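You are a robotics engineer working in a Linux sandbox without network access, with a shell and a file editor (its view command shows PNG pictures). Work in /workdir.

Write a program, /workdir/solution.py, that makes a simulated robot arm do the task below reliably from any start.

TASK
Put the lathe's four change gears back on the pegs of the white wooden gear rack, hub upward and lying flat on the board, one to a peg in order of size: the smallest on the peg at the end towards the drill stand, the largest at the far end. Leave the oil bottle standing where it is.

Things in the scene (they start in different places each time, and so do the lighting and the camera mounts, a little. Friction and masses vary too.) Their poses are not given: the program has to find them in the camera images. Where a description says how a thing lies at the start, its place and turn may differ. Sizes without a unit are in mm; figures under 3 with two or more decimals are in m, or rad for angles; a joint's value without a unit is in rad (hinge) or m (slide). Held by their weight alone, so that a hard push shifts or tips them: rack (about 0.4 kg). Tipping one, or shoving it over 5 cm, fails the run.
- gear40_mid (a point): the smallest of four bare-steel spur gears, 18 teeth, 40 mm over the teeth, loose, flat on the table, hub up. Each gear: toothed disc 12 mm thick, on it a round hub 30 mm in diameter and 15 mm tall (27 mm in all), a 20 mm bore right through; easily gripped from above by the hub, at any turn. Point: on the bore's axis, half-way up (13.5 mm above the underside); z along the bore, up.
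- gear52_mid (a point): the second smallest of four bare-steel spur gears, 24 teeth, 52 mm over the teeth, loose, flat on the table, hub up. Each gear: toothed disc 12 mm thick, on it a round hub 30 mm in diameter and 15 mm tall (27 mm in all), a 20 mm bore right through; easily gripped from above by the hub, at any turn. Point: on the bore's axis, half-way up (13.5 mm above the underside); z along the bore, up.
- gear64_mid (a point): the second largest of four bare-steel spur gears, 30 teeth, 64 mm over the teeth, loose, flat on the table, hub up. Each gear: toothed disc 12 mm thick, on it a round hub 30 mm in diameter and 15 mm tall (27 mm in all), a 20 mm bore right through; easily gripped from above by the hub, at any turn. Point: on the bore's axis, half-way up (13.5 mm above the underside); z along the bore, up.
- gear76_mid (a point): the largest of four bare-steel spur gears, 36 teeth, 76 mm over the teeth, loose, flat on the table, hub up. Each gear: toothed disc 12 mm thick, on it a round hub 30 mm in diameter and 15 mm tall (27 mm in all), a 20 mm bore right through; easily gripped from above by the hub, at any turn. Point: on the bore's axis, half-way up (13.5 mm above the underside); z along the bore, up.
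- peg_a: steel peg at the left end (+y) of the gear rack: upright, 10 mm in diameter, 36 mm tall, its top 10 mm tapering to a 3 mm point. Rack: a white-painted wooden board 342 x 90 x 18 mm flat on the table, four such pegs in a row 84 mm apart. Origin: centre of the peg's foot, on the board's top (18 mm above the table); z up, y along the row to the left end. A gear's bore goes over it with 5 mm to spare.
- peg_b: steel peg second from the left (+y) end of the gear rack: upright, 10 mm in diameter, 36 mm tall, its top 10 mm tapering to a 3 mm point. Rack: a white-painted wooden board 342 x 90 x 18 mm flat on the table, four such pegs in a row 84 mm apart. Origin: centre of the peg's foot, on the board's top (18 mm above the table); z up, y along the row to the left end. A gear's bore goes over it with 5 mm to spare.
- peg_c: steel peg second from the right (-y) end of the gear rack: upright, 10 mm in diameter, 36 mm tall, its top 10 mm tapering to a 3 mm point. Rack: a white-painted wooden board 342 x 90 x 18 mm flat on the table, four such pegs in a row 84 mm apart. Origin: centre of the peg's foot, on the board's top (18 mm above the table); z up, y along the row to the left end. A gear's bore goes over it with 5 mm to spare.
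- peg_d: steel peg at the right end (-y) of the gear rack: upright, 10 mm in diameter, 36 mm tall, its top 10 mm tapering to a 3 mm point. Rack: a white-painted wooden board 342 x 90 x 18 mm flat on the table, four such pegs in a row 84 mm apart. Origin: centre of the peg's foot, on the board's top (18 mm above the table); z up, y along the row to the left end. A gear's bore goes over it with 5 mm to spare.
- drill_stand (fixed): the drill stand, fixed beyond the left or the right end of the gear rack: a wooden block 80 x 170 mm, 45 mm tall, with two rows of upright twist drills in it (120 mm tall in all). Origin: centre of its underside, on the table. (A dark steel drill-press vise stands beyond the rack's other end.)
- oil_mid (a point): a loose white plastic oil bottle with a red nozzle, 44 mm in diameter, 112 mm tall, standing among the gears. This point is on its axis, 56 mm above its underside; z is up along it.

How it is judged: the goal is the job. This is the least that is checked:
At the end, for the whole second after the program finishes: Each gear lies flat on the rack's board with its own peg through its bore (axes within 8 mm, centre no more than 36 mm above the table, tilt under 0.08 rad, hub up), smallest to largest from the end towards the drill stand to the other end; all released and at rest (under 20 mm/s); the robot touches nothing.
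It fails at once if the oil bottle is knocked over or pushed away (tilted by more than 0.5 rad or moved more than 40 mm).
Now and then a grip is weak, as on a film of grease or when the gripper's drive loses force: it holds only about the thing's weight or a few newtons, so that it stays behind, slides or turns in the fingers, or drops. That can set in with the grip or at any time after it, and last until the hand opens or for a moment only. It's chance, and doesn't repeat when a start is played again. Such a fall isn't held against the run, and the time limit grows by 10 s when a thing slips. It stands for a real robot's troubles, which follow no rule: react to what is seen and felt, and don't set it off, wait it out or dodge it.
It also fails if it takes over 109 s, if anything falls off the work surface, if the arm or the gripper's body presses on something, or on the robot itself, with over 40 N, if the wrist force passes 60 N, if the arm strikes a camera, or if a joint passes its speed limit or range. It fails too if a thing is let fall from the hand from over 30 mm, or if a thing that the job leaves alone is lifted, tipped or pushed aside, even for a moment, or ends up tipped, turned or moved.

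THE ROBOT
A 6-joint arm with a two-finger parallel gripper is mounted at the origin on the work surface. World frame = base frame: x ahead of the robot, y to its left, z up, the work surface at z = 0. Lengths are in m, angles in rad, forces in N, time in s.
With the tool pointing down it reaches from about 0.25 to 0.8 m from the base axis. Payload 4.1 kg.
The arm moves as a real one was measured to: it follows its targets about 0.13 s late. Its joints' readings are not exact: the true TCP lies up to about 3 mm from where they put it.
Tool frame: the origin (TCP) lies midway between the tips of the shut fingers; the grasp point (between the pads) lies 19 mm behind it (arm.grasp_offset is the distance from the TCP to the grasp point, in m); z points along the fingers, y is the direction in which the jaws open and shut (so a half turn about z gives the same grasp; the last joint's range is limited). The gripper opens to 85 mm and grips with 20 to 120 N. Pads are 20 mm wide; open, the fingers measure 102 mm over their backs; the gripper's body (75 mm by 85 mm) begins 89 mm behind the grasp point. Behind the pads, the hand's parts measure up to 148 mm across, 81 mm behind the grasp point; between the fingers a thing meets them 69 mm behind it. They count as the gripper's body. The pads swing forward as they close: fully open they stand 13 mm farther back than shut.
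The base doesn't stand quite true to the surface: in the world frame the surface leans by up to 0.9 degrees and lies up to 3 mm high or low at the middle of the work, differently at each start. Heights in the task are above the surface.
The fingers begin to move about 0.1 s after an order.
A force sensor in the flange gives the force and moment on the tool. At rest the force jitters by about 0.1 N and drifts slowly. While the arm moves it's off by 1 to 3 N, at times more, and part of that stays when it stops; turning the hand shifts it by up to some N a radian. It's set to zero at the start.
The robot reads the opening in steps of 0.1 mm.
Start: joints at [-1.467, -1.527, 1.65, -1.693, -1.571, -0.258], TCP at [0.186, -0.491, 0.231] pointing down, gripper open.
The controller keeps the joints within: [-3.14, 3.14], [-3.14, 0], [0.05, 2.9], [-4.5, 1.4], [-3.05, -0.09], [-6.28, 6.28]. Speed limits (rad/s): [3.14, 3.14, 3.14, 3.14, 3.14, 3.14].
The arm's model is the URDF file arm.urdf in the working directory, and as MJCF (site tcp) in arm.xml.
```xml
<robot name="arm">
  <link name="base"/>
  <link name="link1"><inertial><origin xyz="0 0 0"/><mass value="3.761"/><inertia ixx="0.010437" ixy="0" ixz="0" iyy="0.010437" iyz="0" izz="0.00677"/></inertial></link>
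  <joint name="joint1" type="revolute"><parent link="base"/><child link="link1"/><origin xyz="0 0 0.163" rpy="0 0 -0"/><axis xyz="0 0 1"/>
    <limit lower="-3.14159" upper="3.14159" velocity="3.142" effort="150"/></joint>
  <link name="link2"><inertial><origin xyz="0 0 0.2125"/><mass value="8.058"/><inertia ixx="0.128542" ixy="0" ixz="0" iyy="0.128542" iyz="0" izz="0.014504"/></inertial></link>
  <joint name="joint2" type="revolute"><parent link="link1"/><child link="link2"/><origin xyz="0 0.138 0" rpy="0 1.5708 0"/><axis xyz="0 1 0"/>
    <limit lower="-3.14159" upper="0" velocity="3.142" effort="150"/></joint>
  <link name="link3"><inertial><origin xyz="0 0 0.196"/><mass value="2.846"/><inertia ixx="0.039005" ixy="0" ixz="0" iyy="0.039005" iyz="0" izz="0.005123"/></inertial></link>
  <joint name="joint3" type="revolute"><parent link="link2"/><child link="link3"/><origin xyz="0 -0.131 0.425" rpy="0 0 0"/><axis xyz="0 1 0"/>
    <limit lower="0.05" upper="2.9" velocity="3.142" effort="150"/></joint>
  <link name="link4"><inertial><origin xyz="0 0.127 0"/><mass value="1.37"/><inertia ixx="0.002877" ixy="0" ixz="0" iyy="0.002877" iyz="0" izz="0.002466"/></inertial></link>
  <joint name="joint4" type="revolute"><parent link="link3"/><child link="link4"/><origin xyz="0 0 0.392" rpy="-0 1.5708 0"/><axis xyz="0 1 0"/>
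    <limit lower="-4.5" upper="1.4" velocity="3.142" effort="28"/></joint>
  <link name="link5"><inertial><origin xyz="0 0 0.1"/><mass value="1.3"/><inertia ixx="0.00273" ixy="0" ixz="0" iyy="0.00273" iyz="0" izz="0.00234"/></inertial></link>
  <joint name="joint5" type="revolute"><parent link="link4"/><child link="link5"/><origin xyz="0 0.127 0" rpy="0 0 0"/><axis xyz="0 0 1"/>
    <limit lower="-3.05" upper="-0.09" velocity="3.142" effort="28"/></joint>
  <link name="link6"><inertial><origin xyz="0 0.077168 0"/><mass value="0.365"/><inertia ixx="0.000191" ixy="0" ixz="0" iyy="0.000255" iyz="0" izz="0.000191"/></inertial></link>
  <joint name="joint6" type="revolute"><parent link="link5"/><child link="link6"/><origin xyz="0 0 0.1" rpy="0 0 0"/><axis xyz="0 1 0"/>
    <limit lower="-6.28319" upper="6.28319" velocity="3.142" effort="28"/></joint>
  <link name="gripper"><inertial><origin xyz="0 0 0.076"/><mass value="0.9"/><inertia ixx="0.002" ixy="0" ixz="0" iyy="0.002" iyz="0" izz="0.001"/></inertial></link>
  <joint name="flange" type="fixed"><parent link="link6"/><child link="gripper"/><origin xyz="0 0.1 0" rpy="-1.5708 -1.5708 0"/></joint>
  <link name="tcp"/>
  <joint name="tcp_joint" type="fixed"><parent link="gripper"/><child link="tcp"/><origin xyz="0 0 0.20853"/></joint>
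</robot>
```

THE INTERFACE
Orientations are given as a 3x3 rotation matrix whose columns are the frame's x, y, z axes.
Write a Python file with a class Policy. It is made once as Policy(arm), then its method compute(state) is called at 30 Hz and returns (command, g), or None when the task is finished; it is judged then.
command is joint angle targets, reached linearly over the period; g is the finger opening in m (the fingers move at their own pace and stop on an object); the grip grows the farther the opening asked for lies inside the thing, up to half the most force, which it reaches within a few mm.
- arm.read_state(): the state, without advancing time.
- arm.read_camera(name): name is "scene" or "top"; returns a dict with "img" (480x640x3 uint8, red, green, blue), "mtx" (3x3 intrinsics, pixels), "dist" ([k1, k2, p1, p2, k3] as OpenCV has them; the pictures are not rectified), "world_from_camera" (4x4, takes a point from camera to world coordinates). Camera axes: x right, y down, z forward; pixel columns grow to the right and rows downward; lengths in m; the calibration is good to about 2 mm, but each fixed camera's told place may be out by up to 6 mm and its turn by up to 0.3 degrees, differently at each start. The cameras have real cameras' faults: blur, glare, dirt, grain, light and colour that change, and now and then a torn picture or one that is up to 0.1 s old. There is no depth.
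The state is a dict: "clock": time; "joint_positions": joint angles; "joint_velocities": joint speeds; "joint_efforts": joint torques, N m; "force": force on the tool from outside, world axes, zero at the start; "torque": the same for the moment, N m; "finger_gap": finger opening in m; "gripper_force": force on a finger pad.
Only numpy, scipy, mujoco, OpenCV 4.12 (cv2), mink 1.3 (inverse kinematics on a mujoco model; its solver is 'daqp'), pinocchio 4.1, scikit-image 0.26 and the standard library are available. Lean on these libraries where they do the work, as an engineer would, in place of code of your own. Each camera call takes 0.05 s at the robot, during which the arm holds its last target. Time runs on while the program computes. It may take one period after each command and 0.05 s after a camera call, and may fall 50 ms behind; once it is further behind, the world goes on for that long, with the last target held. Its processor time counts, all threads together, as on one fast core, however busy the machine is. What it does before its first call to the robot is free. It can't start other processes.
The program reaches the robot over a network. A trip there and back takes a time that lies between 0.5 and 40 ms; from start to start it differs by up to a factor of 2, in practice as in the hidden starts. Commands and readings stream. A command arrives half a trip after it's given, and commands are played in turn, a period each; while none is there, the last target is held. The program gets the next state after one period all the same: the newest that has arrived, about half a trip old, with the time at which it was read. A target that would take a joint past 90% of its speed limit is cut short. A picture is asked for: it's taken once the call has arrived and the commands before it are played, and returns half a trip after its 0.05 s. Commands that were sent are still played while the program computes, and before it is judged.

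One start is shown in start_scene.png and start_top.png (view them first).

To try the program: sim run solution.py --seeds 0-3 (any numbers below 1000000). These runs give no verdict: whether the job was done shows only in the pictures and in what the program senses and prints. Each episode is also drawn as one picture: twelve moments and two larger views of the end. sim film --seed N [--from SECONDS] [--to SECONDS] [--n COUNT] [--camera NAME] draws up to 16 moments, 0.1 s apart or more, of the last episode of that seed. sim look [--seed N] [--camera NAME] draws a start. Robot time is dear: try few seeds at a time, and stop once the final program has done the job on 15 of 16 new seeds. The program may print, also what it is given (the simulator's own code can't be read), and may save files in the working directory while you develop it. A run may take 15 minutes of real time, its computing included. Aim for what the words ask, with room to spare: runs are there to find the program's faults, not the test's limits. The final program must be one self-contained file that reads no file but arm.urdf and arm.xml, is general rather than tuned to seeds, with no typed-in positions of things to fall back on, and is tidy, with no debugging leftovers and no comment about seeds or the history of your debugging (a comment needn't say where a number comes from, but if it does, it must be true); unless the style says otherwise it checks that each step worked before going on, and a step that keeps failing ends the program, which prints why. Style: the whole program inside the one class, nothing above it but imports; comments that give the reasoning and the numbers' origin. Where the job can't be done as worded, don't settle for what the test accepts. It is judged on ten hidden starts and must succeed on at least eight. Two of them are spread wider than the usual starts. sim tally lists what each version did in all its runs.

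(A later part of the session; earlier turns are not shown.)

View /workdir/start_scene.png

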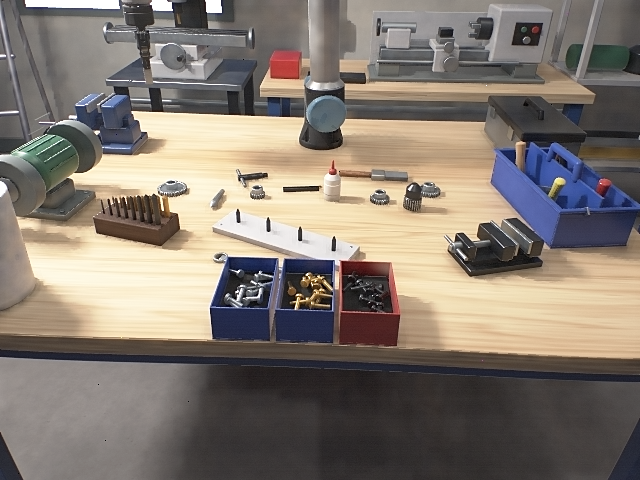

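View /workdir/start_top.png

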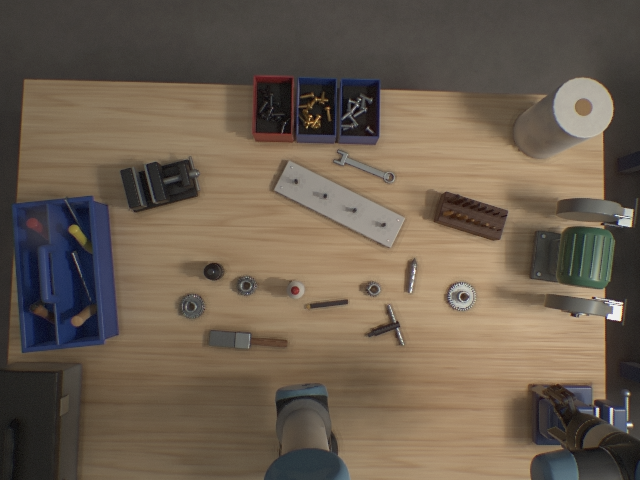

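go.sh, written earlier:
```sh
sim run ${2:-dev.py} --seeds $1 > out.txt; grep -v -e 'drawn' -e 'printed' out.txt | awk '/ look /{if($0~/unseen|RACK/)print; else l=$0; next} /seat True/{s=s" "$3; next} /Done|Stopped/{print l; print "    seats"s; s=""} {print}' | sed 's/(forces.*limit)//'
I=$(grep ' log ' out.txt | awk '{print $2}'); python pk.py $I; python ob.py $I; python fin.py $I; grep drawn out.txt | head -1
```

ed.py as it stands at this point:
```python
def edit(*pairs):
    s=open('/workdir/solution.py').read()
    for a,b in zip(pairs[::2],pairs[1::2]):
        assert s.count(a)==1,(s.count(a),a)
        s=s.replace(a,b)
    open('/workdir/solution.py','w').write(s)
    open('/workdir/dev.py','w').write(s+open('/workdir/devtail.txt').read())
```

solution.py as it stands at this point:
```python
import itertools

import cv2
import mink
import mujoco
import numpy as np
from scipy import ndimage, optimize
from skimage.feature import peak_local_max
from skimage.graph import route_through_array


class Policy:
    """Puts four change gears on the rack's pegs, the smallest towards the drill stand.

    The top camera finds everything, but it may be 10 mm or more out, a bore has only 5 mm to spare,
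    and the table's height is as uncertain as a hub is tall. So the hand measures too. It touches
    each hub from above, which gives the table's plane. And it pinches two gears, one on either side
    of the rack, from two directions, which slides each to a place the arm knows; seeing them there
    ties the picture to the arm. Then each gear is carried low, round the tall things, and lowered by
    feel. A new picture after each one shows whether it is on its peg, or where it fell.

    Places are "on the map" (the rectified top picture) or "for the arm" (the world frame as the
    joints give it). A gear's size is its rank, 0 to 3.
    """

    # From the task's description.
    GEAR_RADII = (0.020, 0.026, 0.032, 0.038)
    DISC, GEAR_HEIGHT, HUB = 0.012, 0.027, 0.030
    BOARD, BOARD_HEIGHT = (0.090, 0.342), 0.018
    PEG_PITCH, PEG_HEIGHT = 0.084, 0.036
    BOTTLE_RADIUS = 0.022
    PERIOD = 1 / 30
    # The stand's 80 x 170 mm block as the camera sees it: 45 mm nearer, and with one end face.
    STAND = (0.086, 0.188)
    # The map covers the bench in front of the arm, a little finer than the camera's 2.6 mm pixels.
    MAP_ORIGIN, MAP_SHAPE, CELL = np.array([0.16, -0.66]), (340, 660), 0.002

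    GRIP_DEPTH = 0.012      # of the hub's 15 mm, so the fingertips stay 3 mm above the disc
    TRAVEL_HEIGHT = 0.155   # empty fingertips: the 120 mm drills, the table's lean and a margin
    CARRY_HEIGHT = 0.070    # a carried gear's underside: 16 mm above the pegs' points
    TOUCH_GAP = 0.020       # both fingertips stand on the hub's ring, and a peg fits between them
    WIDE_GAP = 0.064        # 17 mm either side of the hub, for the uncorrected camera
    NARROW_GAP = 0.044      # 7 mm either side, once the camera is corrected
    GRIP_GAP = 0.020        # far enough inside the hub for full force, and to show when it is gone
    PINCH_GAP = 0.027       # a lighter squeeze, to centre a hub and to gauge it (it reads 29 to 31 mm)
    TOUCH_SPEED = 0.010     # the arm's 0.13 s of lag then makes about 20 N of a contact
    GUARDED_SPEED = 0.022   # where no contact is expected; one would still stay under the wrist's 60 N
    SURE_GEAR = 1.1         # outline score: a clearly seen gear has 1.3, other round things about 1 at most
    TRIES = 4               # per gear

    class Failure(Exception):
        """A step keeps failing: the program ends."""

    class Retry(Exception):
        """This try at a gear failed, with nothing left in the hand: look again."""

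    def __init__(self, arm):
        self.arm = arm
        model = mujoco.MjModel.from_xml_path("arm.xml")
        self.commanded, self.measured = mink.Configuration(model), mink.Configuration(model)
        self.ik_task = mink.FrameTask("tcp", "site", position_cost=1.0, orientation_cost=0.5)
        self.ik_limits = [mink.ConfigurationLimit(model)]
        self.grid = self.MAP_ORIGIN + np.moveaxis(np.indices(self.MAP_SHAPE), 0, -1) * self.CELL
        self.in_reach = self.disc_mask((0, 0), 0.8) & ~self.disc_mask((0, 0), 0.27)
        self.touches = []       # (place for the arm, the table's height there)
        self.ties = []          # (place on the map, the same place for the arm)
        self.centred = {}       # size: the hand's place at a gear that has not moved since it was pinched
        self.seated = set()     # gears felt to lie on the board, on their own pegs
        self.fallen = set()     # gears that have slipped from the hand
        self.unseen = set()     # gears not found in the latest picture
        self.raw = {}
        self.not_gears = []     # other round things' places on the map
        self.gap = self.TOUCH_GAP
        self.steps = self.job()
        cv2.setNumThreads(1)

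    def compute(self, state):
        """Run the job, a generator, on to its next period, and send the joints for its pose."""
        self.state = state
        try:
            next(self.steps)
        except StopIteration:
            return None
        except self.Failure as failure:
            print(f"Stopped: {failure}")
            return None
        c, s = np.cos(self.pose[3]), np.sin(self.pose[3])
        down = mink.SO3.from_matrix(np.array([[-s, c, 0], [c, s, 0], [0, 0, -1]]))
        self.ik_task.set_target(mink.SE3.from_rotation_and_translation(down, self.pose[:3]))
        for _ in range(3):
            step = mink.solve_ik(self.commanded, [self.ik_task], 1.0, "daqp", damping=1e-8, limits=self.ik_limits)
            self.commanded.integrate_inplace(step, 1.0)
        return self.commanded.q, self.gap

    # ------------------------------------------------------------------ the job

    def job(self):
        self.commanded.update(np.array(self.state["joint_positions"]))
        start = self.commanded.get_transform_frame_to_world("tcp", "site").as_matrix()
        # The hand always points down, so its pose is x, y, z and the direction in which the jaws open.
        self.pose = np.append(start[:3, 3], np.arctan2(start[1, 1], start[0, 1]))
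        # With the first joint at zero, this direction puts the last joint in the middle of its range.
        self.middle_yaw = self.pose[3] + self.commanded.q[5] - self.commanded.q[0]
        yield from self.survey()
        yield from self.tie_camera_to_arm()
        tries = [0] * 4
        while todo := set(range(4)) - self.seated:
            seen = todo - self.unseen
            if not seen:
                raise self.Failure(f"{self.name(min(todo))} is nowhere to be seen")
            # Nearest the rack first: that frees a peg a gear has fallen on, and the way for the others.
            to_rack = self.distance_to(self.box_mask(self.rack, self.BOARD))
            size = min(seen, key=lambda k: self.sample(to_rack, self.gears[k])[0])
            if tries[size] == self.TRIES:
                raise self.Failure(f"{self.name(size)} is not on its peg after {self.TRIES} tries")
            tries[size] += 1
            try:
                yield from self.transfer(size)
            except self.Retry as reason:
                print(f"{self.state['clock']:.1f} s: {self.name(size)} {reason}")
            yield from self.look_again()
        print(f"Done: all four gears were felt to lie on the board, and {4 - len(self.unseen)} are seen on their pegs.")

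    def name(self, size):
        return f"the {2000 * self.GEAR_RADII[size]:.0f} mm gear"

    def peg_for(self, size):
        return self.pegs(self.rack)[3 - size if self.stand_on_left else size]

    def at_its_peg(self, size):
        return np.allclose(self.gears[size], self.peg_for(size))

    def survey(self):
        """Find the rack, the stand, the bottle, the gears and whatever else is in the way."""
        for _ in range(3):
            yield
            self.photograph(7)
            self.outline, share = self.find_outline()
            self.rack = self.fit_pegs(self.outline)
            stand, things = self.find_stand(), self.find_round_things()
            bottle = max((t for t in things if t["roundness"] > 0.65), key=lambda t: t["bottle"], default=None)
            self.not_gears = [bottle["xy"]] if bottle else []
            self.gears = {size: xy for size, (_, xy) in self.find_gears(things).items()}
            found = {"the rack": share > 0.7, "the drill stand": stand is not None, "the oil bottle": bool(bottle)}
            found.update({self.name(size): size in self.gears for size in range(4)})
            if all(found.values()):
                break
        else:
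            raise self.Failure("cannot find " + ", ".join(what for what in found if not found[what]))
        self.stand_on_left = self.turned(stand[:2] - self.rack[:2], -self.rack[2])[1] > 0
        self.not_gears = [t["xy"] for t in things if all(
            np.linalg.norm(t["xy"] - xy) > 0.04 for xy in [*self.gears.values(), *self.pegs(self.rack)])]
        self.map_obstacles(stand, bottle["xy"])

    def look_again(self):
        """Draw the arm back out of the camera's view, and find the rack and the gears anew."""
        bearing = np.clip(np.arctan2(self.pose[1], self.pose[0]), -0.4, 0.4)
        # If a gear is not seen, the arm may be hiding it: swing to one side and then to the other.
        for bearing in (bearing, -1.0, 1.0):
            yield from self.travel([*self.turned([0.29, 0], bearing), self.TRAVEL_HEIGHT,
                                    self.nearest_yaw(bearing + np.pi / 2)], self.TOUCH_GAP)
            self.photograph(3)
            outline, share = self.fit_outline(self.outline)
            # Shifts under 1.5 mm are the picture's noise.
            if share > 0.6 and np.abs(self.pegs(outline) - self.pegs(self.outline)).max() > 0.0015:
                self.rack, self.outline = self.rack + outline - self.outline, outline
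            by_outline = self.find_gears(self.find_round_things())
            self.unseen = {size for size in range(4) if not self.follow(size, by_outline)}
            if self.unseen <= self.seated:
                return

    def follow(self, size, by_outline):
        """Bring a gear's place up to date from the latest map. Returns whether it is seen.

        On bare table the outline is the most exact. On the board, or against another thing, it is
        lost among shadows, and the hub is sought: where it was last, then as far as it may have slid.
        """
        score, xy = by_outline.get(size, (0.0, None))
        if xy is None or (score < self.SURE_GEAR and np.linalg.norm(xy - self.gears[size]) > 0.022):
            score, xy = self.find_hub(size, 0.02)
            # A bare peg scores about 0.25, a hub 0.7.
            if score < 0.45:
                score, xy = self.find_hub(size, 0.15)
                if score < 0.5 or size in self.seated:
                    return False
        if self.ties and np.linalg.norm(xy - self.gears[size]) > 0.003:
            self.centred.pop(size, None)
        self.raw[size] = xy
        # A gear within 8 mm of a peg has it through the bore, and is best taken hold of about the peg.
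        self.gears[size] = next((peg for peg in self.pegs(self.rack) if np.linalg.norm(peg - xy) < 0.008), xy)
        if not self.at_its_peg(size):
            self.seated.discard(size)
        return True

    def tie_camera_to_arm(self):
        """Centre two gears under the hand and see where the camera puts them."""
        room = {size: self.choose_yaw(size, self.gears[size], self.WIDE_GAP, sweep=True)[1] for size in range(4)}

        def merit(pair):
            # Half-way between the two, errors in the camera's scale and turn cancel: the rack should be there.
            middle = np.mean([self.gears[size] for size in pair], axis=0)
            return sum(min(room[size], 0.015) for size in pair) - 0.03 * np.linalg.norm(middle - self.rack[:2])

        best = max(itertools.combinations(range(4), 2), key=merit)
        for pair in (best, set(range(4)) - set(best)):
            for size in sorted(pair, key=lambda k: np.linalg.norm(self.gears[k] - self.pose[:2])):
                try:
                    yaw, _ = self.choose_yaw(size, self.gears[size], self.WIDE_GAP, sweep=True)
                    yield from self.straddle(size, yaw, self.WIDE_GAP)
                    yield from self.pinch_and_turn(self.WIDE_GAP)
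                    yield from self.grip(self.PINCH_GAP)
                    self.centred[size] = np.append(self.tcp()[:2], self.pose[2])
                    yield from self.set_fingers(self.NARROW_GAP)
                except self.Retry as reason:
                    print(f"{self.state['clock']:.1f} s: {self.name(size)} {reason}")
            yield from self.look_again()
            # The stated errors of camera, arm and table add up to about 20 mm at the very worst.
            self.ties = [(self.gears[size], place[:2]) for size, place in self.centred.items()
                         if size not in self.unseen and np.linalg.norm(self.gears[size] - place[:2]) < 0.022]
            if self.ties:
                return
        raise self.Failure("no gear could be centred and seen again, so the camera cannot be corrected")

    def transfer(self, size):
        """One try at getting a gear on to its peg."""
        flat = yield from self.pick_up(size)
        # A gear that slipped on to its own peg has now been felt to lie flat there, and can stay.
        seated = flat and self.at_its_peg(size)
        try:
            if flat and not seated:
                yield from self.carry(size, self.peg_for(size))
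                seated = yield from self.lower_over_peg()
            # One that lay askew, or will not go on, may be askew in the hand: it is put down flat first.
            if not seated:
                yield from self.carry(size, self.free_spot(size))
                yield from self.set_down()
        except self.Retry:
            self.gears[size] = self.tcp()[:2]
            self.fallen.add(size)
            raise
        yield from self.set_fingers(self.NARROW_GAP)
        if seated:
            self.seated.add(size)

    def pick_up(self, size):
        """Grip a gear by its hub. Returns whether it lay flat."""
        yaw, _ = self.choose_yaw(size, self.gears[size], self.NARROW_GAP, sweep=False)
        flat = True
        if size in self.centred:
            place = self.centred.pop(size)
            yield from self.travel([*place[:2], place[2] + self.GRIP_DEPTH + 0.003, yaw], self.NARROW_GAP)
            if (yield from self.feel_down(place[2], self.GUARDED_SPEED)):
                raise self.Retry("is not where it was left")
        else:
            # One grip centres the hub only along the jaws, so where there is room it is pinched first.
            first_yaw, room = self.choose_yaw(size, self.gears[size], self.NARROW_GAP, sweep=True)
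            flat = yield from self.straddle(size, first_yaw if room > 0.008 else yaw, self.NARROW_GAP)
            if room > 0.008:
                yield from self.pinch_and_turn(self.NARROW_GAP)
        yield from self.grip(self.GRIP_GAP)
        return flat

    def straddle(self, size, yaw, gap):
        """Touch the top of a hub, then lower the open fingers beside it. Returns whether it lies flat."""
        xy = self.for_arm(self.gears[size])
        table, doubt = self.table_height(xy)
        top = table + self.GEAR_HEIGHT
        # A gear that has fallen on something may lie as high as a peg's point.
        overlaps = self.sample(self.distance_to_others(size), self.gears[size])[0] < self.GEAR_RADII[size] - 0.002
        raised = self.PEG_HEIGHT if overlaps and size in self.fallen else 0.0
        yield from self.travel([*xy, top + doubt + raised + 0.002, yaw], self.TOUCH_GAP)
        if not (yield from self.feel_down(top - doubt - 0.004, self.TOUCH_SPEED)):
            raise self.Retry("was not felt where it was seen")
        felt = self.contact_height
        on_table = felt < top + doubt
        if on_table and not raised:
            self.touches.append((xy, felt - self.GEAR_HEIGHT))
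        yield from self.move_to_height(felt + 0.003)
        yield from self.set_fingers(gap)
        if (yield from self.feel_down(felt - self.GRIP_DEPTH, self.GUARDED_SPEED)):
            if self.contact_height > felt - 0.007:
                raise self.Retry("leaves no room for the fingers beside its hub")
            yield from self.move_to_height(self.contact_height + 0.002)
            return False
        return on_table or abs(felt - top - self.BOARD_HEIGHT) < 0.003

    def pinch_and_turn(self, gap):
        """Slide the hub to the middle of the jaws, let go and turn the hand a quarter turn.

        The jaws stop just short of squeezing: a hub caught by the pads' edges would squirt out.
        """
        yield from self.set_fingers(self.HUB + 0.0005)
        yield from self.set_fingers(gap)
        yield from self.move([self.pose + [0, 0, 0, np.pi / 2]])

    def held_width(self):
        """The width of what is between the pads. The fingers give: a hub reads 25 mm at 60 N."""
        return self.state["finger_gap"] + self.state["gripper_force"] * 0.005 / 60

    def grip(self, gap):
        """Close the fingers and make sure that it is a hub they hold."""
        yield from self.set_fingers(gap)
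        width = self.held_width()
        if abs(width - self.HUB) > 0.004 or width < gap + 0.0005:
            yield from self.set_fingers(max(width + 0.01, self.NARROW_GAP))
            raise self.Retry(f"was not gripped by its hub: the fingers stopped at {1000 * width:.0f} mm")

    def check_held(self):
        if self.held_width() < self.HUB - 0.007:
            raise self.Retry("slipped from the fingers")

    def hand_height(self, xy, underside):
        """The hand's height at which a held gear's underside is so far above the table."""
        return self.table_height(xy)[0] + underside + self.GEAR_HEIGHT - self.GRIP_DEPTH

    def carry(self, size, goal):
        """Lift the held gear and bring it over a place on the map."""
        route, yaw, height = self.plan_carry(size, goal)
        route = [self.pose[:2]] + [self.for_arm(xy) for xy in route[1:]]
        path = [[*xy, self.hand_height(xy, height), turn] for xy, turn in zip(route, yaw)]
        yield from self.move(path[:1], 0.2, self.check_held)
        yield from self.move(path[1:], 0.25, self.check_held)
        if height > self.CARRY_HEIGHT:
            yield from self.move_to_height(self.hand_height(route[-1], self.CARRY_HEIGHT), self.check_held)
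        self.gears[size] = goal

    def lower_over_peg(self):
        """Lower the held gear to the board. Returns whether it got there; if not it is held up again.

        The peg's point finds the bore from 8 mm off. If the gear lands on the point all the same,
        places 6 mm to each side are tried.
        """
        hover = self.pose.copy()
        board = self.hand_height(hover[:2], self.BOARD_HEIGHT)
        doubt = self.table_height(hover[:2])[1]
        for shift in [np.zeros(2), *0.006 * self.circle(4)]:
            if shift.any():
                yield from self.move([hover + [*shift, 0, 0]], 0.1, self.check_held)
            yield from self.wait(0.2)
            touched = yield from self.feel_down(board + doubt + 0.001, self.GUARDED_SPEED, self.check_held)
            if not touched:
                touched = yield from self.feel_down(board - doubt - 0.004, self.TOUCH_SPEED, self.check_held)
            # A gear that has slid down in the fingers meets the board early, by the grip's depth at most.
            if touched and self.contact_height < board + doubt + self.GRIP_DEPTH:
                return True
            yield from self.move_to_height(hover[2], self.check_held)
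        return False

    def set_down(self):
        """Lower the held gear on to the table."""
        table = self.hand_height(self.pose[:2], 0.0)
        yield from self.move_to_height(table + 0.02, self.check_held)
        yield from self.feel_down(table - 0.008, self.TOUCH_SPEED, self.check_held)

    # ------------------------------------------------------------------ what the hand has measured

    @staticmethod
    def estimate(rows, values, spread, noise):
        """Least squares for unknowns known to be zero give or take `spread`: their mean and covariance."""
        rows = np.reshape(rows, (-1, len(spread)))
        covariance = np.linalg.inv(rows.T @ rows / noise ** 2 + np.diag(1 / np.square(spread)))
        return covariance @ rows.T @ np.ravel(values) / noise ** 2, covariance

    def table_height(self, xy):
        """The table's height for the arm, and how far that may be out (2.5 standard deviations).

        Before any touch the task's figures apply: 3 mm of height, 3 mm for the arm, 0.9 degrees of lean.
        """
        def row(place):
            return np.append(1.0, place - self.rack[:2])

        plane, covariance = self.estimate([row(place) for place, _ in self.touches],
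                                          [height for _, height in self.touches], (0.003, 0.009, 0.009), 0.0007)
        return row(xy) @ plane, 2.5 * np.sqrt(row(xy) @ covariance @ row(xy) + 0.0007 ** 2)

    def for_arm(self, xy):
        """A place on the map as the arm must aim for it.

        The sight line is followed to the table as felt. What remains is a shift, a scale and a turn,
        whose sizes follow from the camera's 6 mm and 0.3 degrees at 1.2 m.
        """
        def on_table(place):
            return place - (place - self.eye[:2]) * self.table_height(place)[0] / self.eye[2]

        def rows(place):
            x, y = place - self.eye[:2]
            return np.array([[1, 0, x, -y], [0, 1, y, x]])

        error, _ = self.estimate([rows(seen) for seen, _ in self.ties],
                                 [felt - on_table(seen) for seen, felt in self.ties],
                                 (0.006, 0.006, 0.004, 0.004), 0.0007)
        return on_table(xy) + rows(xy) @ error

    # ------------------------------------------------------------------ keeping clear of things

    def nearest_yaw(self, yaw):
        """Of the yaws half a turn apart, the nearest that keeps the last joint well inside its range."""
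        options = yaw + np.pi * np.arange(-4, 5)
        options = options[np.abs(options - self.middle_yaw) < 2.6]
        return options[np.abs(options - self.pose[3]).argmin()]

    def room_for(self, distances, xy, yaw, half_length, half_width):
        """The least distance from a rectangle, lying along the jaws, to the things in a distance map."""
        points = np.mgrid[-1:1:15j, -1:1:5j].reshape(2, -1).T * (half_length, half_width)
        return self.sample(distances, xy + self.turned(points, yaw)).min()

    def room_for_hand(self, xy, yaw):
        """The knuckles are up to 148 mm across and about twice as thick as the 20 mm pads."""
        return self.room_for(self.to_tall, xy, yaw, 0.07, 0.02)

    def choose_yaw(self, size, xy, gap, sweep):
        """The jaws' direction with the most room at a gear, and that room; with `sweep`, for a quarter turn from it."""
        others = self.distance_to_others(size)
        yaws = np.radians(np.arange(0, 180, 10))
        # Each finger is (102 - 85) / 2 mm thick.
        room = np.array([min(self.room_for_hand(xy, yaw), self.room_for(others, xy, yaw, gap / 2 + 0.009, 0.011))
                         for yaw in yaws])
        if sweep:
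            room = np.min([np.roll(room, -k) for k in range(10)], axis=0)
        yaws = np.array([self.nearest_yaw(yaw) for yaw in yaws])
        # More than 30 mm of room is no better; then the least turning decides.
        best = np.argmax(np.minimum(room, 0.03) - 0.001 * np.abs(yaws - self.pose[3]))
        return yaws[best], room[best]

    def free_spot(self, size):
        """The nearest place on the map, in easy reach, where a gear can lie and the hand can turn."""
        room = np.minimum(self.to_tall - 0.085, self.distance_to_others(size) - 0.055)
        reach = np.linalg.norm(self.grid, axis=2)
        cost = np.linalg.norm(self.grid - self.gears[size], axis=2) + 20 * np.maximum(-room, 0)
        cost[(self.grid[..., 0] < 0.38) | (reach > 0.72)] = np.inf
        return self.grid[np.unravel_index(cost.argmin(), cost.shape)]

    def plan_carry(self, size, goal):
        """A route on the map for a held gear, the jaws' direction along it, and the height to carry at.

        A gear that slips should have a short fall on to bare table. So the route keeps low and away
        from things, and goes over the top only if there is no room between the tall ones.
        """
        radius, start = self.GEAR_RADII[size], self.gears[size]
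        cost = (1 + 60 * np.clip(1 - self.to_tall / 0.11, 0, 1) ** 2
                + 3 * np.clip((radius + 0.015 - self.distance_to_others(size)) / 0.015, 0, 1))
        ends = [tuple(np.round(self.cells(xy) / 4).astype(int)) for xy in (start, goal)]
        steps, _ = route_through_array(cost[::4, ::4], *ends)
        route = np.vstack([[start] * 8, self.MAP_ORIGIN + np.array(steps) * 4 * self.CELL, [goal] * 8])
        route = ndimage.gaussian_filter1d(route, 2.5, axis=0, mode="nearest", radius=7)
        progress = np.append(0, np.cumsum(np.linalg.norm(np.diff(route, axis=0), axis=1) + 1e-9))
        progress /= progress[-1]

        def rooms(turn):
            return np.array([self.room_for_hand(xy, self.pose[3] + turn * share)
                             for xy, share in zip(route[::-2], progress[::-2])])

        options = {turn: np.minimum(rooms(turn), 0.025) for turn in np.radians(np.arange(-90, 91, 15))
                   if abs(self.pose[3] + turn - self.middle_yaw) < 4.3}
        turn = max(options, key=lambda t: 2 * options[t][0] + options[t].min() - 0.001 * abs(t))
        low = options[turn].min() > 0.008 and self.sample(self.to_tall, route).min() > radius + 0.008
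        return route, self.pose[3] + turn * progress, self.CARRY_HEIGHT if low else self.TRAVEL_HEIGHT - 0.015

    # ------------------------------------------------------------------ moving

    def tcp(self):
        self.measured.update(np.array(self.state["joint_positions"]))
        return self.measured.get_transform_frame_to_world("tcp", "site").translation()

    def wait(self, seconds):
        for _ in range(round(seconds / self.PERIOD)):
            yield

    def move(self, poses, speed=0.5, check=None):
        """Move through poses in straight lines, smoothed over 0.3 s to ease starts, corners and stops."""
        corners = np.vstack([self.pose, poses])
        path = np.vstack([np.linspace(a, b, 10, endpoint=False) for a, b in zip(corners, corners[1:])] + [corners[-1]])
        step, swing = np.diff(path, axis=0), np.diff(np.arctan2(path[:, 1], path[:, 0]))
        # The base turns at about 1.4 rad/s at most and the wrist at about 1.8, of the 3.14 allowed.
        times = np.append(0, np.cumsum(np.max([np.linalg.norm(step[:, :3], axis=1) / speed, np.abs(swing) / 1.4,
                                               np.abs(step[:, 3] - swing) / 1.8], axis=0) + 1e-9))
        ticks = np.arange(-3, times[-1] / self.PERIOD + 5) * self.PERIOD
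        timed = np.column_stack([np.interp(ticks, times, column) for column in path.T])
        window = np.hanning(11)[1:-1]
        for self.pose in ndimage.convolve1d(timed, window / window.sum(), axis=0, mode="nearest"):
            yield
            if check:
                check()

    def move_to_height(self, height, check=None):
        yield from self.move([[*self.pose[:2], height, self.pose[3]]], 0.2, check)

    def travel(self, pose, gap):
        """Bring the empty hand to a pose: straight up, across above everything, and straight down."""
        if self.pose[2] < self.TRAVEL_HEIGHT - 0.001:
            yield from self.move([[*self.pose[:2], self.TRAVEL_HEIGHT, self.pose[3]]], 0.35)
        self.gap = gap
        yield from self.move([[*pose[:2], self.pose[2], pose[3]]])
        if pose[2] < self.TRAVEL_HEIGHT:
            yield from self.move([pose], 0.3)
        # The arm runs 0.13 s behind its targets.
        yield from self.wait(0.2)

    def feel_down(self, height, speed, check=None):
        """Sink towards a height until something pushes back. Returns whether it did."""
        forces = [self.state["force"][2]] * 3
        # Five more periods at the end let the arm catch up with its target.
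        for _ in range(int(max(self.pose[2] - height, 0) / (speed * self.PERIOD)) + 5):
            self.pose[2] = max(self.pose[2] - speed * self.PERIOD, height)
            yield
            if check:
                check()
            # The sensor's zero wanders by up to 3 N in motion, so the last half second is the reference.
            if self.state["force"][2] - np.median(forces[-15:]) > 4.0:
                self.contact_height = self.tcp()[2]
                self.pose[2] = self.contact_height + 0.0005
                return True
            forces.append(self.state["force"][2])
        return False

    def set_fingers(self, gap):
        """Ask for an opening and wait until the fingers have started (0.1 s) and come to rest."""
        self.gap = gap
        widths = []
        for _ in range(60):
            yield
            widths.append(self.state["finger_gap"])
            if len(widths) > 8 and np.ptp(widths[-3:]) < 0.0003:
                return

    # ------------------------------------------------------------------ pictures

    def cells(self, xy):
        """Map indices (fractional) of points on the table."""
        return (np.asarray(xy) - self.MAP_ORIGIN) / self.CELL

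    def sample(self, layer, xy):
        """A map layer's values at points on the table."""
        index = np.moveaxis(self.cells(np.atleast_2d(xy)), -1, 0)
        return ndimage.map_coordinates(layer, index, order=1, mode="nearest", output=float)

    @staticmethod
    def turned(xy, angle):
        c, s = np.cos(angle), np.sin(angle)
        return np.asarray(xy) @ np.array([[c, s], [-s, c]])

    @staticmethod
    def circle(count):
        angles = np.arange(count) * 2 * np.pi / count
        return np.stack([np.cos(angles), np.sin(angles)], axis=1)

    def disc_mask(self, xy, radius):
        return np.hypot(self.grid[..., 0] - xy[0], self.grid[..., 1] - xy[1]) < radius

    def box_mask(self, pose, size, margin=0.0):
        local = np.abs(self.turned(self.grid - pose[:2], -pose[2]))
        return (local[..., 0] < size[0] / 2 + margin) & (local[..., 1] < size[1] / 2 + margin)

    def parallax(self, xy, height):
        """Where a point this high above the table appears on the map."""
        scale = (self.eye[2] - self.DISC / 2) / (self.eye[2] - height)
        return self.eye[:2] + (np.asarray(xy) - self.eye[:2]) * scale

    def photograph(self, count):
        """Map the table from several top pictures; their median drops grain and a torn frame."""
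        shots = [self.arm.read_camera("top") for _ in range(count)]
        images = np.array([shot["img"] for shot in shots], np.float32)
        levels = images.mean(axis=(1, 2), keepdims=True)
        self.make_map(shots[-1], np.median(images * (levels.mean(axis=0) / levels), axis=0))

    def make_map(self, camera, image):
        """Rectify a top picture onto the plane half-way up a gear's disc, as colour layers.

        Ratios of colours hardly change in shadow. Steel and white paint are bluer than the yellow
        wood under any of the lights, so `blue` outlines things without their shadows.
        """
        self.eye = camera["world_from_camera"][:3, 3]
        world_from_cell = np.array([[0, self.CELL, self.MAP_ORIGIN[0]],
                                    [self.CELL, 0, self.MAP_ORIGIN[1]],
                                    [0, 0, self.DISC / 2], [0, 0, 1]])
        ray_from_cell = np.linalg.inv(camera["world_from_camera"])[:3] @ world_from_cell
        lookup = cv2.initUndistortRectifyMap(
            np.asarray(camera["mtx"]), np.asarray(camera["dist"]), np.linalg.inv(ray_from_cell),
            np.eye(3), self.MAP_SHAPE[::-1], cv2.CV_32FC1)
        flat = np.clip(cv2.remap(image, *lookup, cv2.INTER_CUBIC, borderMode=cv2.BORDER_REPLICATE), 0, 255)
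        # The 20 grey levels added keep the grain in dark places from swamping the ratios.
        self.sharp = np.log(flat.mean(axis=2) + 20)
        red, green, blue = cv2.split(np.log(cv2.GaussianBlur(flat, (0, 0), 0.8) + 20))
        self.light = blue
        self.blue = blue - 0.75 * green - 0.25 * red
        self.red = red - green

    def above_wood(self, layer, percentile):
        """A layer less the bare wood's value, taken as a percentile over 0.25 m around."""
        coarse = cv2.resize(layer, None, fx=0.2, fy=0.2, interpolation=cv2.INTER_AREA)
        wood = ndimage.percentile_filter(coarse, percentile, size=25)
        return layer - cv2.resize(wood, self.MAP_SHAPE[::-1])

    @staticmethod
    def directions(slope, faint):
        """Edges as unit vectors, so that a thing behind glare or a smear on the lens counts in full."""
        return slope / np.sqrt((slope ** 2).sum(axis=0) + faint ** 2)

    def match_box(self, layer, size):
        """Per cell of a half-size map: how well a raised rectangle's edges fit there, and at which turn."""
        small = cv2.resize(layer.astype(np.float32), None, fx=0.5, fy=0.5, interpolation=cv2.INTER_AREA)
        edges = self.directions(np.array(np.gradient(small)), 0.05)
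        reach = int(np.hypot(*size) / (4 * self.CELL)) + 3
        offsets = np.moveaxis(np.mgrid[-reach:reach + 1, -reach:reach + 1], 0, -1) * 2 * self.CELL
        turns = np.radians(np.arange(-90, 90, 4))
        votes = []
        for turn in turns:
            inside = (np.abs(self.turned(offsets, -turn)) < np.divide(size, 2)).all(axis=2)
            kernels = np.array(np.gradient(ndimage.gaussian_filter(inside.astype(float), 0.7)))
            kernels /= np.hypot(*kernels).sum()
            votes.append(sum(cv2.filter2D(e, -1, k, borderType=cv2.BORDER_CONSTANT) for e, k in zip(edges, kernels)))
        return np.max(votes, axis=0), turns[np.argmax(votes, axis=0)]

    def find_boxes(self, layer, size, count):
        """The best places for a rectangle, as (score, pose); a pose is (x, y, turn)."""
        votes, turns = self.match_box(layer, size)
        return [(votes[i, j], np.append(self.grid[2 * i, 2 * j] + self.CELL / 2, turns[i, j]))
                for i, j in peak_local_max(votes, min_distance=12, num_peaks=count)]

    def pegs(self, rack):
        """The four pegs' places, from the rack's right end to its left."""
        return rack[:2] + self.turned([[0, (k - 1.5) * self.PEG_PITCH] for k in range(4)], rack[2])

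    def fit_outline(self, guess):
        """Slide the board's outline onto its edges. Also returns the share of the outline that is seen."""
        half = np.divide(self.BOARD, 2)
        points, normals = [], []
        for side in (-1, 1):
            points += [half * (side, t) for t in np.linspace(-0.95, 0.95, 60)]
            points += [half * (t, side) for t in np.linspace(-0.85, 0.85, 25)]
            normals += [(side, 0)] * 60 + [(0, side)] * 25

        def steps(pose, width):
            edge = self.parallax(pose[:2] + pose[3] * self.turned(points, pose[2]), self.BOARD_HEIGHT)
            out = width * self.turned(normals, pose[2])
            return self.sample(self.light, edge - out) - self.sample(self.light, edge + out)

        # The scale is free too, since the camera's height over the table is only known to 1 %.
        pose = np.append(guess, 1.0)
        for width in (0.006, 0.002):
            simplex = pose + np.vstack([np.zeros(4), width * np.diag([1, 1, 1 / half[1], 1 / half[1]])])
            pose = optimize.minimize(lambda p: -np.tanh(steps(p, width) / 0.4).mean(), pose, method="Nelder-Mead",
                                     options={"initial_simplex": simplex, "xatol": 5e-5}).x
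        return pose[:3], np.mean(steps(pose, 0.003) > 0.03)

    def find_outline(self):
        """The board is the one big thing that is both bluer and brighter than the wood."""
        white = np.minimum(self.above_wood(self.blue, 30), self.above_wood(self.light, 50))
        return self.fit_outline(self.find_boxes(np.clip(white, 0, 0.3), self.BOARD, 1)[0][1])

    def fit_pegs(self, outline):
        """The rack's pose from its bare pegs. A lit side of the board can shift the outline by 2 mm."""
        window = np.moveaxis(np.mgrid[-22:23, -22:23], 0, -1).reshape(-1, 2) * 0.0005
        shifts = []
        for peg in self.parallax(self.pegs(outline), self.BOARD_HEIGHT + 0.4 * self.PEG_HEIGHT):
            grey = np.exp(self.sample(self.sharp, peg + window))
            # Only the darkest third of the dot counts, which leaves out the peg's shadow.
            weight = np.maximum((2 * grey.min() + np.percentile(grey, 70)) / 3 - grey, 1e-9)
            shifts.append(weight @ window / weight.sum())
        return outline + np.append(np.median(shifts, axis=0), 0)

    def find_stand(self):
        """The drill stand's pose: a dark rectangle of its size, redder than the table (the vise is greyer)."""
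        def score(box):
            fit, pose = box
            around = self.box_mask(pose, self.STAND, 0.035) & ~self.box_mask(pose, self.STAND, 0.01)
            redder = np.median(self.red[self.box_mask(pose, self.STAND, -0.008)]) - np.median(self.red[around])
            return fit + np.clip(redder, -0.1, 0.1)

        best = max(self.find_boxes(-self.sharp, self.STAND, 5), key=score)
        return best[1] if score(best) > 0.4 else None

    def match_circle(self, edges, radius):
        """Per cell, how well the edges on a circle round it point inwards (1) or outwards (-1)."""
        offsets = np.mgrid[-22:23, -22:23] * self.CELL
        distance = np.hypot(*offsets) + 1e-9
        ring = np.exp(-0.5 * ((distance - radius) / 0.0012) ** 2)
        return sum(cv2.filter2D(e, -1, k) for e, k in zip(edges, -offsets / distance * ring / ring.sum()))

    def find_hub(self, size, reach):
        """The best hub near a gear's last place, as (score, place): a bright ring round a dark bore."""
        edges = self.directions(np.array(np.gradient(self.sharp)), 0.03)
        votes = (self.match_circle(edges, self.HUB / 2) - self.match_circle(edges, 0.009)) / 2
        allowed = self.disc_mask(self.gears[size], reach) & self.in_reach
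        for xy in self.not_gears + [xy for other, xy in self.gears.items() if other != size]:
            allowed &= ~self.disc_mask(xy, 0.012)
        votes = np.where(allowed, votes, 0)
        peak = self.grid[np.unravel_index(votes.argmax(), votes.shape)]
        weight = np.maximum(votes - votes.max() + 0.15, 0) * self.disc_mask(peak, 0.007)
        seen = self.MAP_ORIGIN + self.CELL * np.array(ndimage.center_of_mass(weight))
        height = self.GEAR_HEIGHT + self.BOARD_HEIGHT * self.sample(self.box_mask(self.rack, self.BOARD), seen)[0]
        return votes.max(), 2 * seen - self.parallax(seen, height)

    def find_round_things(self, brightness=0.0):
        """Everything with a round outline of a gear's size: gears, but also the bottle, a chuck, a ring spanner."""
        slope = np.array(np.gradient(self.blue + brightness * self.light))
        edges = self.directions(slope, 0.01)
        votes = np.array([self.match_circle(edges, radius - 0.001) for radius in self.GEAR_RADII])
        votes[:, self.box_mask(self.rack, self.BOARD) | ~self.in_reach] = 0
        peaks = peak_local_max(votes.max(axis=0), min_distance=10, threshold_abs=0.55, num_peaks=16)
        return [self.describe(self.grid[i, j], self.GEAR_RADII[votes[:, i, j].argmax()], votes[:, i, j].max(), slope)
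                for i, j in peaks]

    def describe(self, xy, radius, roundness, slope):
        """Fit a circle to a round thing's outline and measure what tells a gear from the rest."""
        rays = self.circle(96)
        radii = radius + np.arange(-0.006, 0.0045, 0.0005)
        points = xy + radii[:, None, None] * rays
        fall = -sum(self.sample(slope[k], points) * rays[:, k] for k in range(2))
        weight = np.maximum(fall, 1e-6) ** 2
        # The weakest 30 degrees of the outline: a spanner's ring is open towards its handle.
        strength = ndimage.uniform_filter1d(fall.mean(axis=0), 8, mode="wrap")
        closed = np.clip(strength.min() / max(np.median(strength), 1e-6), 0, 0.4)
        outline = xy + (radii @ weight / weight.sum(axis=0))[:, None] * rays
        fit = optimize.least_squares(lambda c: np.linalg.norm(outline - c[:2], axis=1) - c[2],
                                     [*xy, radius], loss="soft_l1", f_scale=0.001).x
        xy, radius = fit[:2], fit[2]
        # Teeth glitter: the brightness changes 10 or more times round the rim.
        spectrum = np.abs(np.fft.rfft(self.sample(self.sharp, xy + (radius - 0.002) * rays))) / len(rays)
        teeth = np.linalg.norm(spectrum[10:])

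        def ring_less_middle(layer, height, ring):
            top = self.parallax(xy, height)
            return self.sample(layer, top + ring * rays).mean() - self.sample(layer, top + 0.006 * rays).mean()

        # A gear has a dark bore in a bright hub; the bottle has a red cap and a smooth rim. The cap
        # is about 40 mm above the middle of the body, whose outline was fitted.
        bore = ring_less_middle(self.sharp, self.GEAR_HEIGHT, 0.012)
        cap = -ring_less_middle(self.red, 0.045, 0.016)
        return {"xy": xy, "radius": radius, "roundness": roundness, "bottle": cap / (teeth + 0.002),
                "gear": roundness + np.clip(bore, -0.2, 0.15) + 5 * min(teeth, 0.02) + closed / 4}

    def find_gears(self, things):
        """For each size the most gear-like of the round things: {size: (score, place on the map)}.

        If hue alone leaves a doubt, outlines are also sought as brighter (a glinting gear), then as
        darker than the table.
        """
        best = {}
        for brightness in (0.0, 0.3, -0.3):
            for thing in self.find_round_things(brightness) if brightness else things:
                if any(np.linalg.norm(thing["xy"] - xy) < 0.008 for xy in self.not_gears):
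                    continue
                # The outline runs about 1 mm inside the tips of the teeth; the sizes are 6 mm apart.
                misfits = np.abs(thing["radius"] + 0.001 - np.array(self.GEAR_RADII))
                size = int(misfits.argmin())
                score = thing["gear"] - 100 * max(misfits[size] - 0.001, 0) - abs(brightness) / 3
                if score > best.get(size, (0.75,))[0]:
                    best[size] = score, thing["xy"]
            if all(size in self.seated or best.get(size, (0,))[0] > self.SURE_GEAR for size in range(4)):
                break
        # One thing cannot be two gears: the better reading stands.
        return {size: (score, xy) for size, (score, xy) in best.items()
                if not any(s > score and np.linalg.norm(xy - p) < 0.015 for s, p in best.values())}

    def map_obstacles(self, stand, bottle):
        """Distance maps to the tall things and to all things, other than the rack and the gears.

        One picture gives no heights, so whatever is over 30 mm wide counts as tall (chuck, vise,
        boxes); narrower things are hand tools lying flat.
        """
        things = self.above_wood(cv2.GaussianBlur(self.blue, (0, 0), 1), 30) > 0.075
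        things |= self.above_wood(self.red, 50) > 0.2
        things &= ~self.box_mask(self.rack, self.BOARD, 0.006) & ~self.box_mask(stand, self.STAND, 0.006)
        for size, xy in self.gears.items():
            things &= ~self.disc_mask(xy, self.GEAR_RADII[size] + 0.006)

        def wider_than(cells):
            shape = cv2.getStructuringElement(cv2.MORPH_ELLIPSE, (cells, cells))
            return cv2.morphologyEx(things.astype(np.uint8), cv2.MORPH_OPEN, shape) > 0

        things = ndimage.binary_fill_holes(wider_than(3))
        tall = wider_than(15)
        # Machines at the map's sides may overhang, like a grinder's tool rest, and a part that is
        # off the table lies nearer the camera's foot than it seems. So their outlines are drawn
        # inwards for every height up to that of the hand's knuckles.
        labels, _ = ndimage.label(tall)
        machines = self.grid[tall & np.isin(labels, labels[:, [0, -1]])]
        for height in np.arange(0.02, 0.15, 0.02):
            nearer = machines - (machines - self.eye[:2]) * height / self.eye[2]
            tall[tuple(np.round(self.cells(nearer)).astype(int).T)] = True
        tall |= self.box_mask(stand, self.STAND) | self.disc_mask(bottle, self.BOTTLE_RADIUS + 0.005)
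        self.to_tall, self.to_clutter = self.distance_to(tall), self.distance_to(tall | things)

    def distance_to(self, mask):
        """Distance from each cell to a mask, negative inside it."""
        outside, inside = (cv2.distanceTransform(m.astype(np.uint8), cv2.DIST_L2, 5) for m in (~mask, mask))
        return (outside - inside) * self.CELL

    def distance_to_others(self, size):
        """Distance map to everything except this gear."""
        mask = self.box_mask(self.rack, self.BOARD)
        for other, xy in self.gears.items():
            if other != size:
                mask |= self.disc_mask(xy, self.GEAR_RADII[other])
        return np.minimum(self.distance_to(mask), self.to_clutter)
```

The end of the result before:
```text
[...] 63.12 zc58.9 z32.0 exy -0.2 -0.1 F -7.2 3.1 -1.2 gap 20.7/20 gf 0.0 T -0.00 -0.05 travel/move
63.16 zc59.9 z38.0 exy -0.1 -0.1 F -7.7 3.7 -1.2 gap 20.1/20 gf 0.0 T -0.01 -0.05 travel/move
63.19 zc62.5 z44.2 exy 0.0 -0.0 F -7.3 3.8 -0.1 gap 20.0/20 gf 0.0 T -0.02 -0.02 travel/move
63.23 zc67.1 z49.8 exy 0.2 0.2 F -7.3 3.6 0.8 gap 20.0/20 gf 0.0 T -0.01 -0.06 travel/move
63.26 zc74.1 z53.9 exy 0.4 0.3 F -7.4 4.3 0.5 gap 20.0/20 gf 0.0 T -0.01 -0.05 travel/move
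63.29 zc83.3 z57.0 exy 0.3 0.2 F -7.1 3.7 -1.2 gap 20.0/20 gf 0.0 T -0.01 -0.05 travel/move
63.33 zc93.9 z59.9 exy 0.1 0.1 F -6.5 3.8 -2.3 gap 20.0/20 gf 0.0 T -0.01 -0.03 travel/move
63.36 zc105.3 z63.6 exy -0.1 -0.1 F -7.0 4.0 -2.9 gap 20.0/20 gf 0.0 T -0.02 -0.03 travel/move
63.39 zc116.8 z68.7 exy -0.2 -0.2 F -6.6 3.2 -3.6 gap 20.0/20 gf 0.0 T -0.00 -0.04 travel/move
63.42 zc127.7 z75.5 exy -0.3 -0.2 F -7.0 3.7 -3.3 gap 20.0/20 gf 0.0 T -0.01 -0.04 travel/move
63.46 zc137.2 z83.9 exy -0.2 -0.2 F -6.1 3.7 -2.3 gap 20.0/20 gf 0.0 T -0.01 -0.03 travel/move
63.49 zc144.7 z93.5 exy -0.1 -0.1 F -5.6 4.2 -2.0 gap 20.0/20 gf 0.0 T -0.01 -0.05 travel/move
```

```bash
cd /workdir; python - <<'E'
from ed import edit
s=open('solution.py').read()
def between(a,b): i=s.index(a); return s[i:s.index(b,i)]
t=open('devtail.txt').read().replace("if r[2]>.1:","if r[2].max()>.1:"); open('devtail.txt','w').write(t)
edit(
between("        route, yaw, height = self.plan_carry","        self.gears[size] = goal"),
'''        route, yaws, heights = self.plan_carry(size, goal)
        route = [self.pose[:2]] + [self.for_arm(xy) for xy in route[1:]]
        path = [[*xy, self.hand_height(xy, height), yaw] for xy, yaw, height in zip(route, yaws, heights)]
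        yield from self.move(path[:1], 0.2, self.check_held)
        yield from self.move(path[1:], 0.25, self.check_held)
        if heights[-1] > self.CARRY_HEIGHT:
            yield from self.move_to_height(self.hand_height(route[-1], self.CARRY_HEIGHT), self.check_held)
''',
between('''        """A route on the map for a held gear''',"        ends = "),
'''        """A route on the map for a held gear, with the jaws' direction and the gear's height along it.

        A gear that slips should have a short fall on to bare table. So the route keeps low and away
        from things, and rises only where there is no room between the tall ones.
        """
        radius, start = self.GEAR_RADII[size], self.gears[size]
        cost = (1 + 60 * np.clip(1 - self.to_tall / 0.1, 0, 1) ** 2 + 100 * ~self.easy_reach
                + 3 * np.clip((radius + 0.015 - self.distance_to_others(size)) / 0.015, 0, 1))
''',
between("        progress = np.append(0","    # ------------------------------------------------------------------ moving"),
'''        way = np.append(0, np.cumsum(np.linalg.norm(np.diff(route, axis=0), axis=1) + 1e-9))

        # The hand turns evenly on the way, by the angle that leaves most room, above all at the goal.
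        options = []
        for turn in np.radians(np.arange(-90, 91, 15)):
            yaws = self.pose[3] + turn * way / way[-1]
            if abs(yaws[-1] - self.middle_yaw) < 4.3:
                room = np.minimum([self.room_for_hand(xy, yaw) for xy, yaw in zip(route, yaws)], 0.025)
                options.append((2 * room[-1] + room.min() + room.mean() - 0.001 * abs(turn), yaws, room))
        _, yaws, room = max(options, key=lambda option: option[0])
        room = np.minimum(room, self.sample(self.to_tall, route) - radius)
        # Leaving a tight start needs no extra height as long as the room keeps growing.
        tight = way[room < np.minimum(np.maximum.accumulate(room) - 0.002, 0.008)]
        from_tight = np.abs(way[:, None] - tight).min(axis=1, initial=1.0)
        return route, yaws, np.interp(from_tight, (0.025, 0.075), (self.TRAVEL_HEIGHT - 0.015, self.CARRY_HEIGHT))

''',
'''        reach = np.linalg.norm(self.grid, axis=2)
''','',
"cost[(self.grid[..., 0] < 0.38) | (reach > 0.72)] = np.inf","cost[~self.easy_reach] = np.inf",
"        self.in_reach = self.disc_mask((0, 0), 0.8) & ~self.disc_mask((0, 0), 0.27)\n",
"""        # The arm reaches from 0.25 to 0.8 m; routes and resting places keep well inside that.
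        self.in_reach = self.disc_mask((0, 0), 0.82) & ~self.disc_mask((0, 0), 0.25)
        self.easy_reach = self.disc_mask((0, 0), 0.78) & ~self.disc_mask((0, 0), 0.33)
""",
"over 30 mm wide","over 34 mm wide","wider_than(15)","wider_than(17)",
"labels[:, [0, -1]]","[labels[:, :30], labels[:, -30:]]",
"def map_obstacles(self, stand, bottle):","def map_obstacles(self, stand, upright):",
'''        tall |= self.box_mask(stand, self.STAND) | self.disc_mask(bottle, self.BOTTLE_RADIUS + 0.005)
        self.to_tall, self.to_clutter = self.distance_to(tall), self.distance_to(tall | things)
''','''        tall |= self.box_mask(stand, self.STAND)
        for xy in upright:
            tall |= self.disc_mask(xy, self.BOTTLE_RADIUS + 0.005)
        self.to_clutter = self.distance_to(tall | things)
        # An overhang is only a possibility: where nothing is free, it weighs less than what is seen.
        to_overhang = self.distance_to(overhang)
        self.to_tall = np.minimum(self.distance_to(tall), np.maximum(to_overhang, 0.15 * to_overhang + 0.007))
''',
"            tall[tuple(np.round","            overhang[tuple(np.round",
"        for height in np.arange(0.02, 0.15","        overhang = np.zeros_like(tall)\n        for height in np.arange(0.02, 0.15",
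between("        self.not_gears = [t[\"xy\"] for t in things if all(","    def look_again"),
'''        others = [t for t in things if all(np.linalg.norm(t["xy"] - xy) > 0.04 for xy in self.gears.values())]
        self.not_gears = [t["xy"] for t in others]
        # Behind a smear on the lens, the bottle and the chuck are known only by their round outlines.
        self.map_obstacles(stand, [bottle["xy"]] + [t["xy"] for t in others
                                                    if t["roundness"] > 0.78 and t["radius"] > 0.019])

''')
E
sed -i 's/if h<.1/if h.max()<.1/' ob.py
cat > droptail.txt <<'E'

_Q = Policy
class Policy(_Q):
    dropped=(); until=0
    def carry(s,size,goal):
        s.cur=size; s.goalxy=s.for_arm(goal)
        yield from super().carry(size,goal)
    def compute(s,st):
        r=super().compute(st)
        if r and 'carry' in s.log[-1][-1] and len(s.dropped)<2 and s.cur not in s.dropped:
            if np.linalg.norm(s.tcp()[:2]-s.goalxy)<(.095,.06)[len(s.dropped)] and s.tcp()[2]>.075:
                s.dropped+=(s.cur,); s.until=st['clock']+.15; print('%.1f test drop'%st['clock'],s.cur)
        return (r[0],.033) if r and st['clock']<s.until else r
E
cat dev.py droptail.txt > drop.py; bash go.sh 104-107 drop.py
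```

```text
seed 104: ran (94.13 s, 3.78 s of it while the program computed)
  peaks : {'wrist_N': 15.29, 'joint_speed': 0.66}
    log 117516603
    ties (array([ 429.1, -208.4]), array([ 4.7, -2.2])) (array([539.3, 263.1]), array([ 4.4, -0.7])) z [-1.9  0.8]
    26.4 test drop 2
    27.0 s: the 64 mm gear slipped from the fingers
    28.7 look ['2:0.27', '2:0.78']  2:[-19.8 -31. ] RACK MOVED [ 2.4  3.9 -7.5]
    48.9 test drop 0
    49.3 s: the 40 mm gear slipped from the fingers
    92.1 look ['0:0.62', '1:0.76', '2:0.76', '3:0.67']  0:[ 4.3 -1.7] 1:[-1.2 -0.5] 2:[ 0.3 -1.2] 3:[-1.1 -1.8] 
    seats -0.4 -0.0 -0.1
    Done: all four gears were felt to lie on the board, and 4 are seen on their pegs.
seed 105: ran (85.04 s, 3.84 s of it while the program computed)
  peaks : {'wrist_N': 14.03, 'joint_speed': 0.57}
    log 272750428
    ties (array([441.6, -82.4]), array([-6.8, -7.5])) (array([479.9,  72.9]), array([-8.9, -6.3])) z [3.  2.4]
    23.2 test drop 0
    23.5 s: the 40 mm gear slipped from the fingers
    43.1 test drop 2
    43.5 s: the 64 mm gear slipped from the fingers
    45.2 look ['0:0.62', '2:0.37', '2:0.78']  0:[-1.1 -0.9] 2:[ 3.7 -3.5] RACK MOVED [ 2.  -0.1 -2.5]
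    83.0 look ['0:0.62', '1:0.80', '2:0.71', '3:0.71']  0:[-1.1 -0.9] 1:[ 0.9 -1.4] 2:[3.3 0.2] 3:[-1.2 -2.5] 
    seats 0.5 0.5 0.7
    Done: all four gears were felt to lie on the board, and 4 are seen on their pegs.
seed 106: ran (92.73 s, 3.9 s of it while the program computed)
  peaks : {'wrist_N': 19.67, 'joint_speed': 0.63}
    log 460356365
    ties (array([ 530.6, -269.5]), array([0.3, 4.6])) (array([578.1, 278.5]), array([-2.5,  6. ])) z [-2.3  2.9]
    27.7 s: the 64 mm gear slipped from the fingers
    37.1 test drop 2
    37.5 s: the 64 mm gear slipped from the fingers
    39.0 look ['2:0.70']  2:[-5.1 34.8] RACK MOVED [-0.1 -3.   1.6]
    56.1 test drop 3
    56.6 s: the 76 mm gear slipped from the fingers
    90.8 look ['0:0.67', '1:0.71', '2:0.64', '3:0.66']  0:[-2.  -0.1] 1:[-3.1 -0.3] 2:[ 0.  -0.5] 3:[-0.1 -0.4] 
    seats 0.8 0.9 0.7
    Done: all four gears were felt to lie on the board, and 4 are seen on their pegs.
seed 107: ran (97.82 s, 3.98 s of it while the program computed)
  peaks : {'wrist_N': 15.65, 'joint_speed': 0.57}
    log 292475406
    ties (array([431.9, -63.9]), array([-0.4,  8.1])) (array([473.6, 184.4]), array([-1.7,  9.9])) z [-0.3 -1.4]
    25.4 test drop 3
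    25.8 s: the 76 mm gear slipped from the fingers
    45.9 test drop 1
    46.4 s: the 52 mm gear slipped from the fingers
    63.9 s: the 64 mm gear slipped from the fingers
    95.8 look ['0:0.66', '1:0.80', '2:0.76', '3:0.76']  0:[ 0.9 -0.5] 1:[1.5 0.8] 2:[-0.2 -0.5] 3:[-0.5 -0.5] 
    seats 0.1 0.1 0.4
    Done: all four gears were felt to lie on the board, and 4 are seen on their pegs.
4 run
117516603 []
272750428 []
460356365 ['27.3s 29N grip', '35.6s 28N grip']
292475406 []
seed 104 drawn, picture: /workdir/pics/film_34_104.png
```

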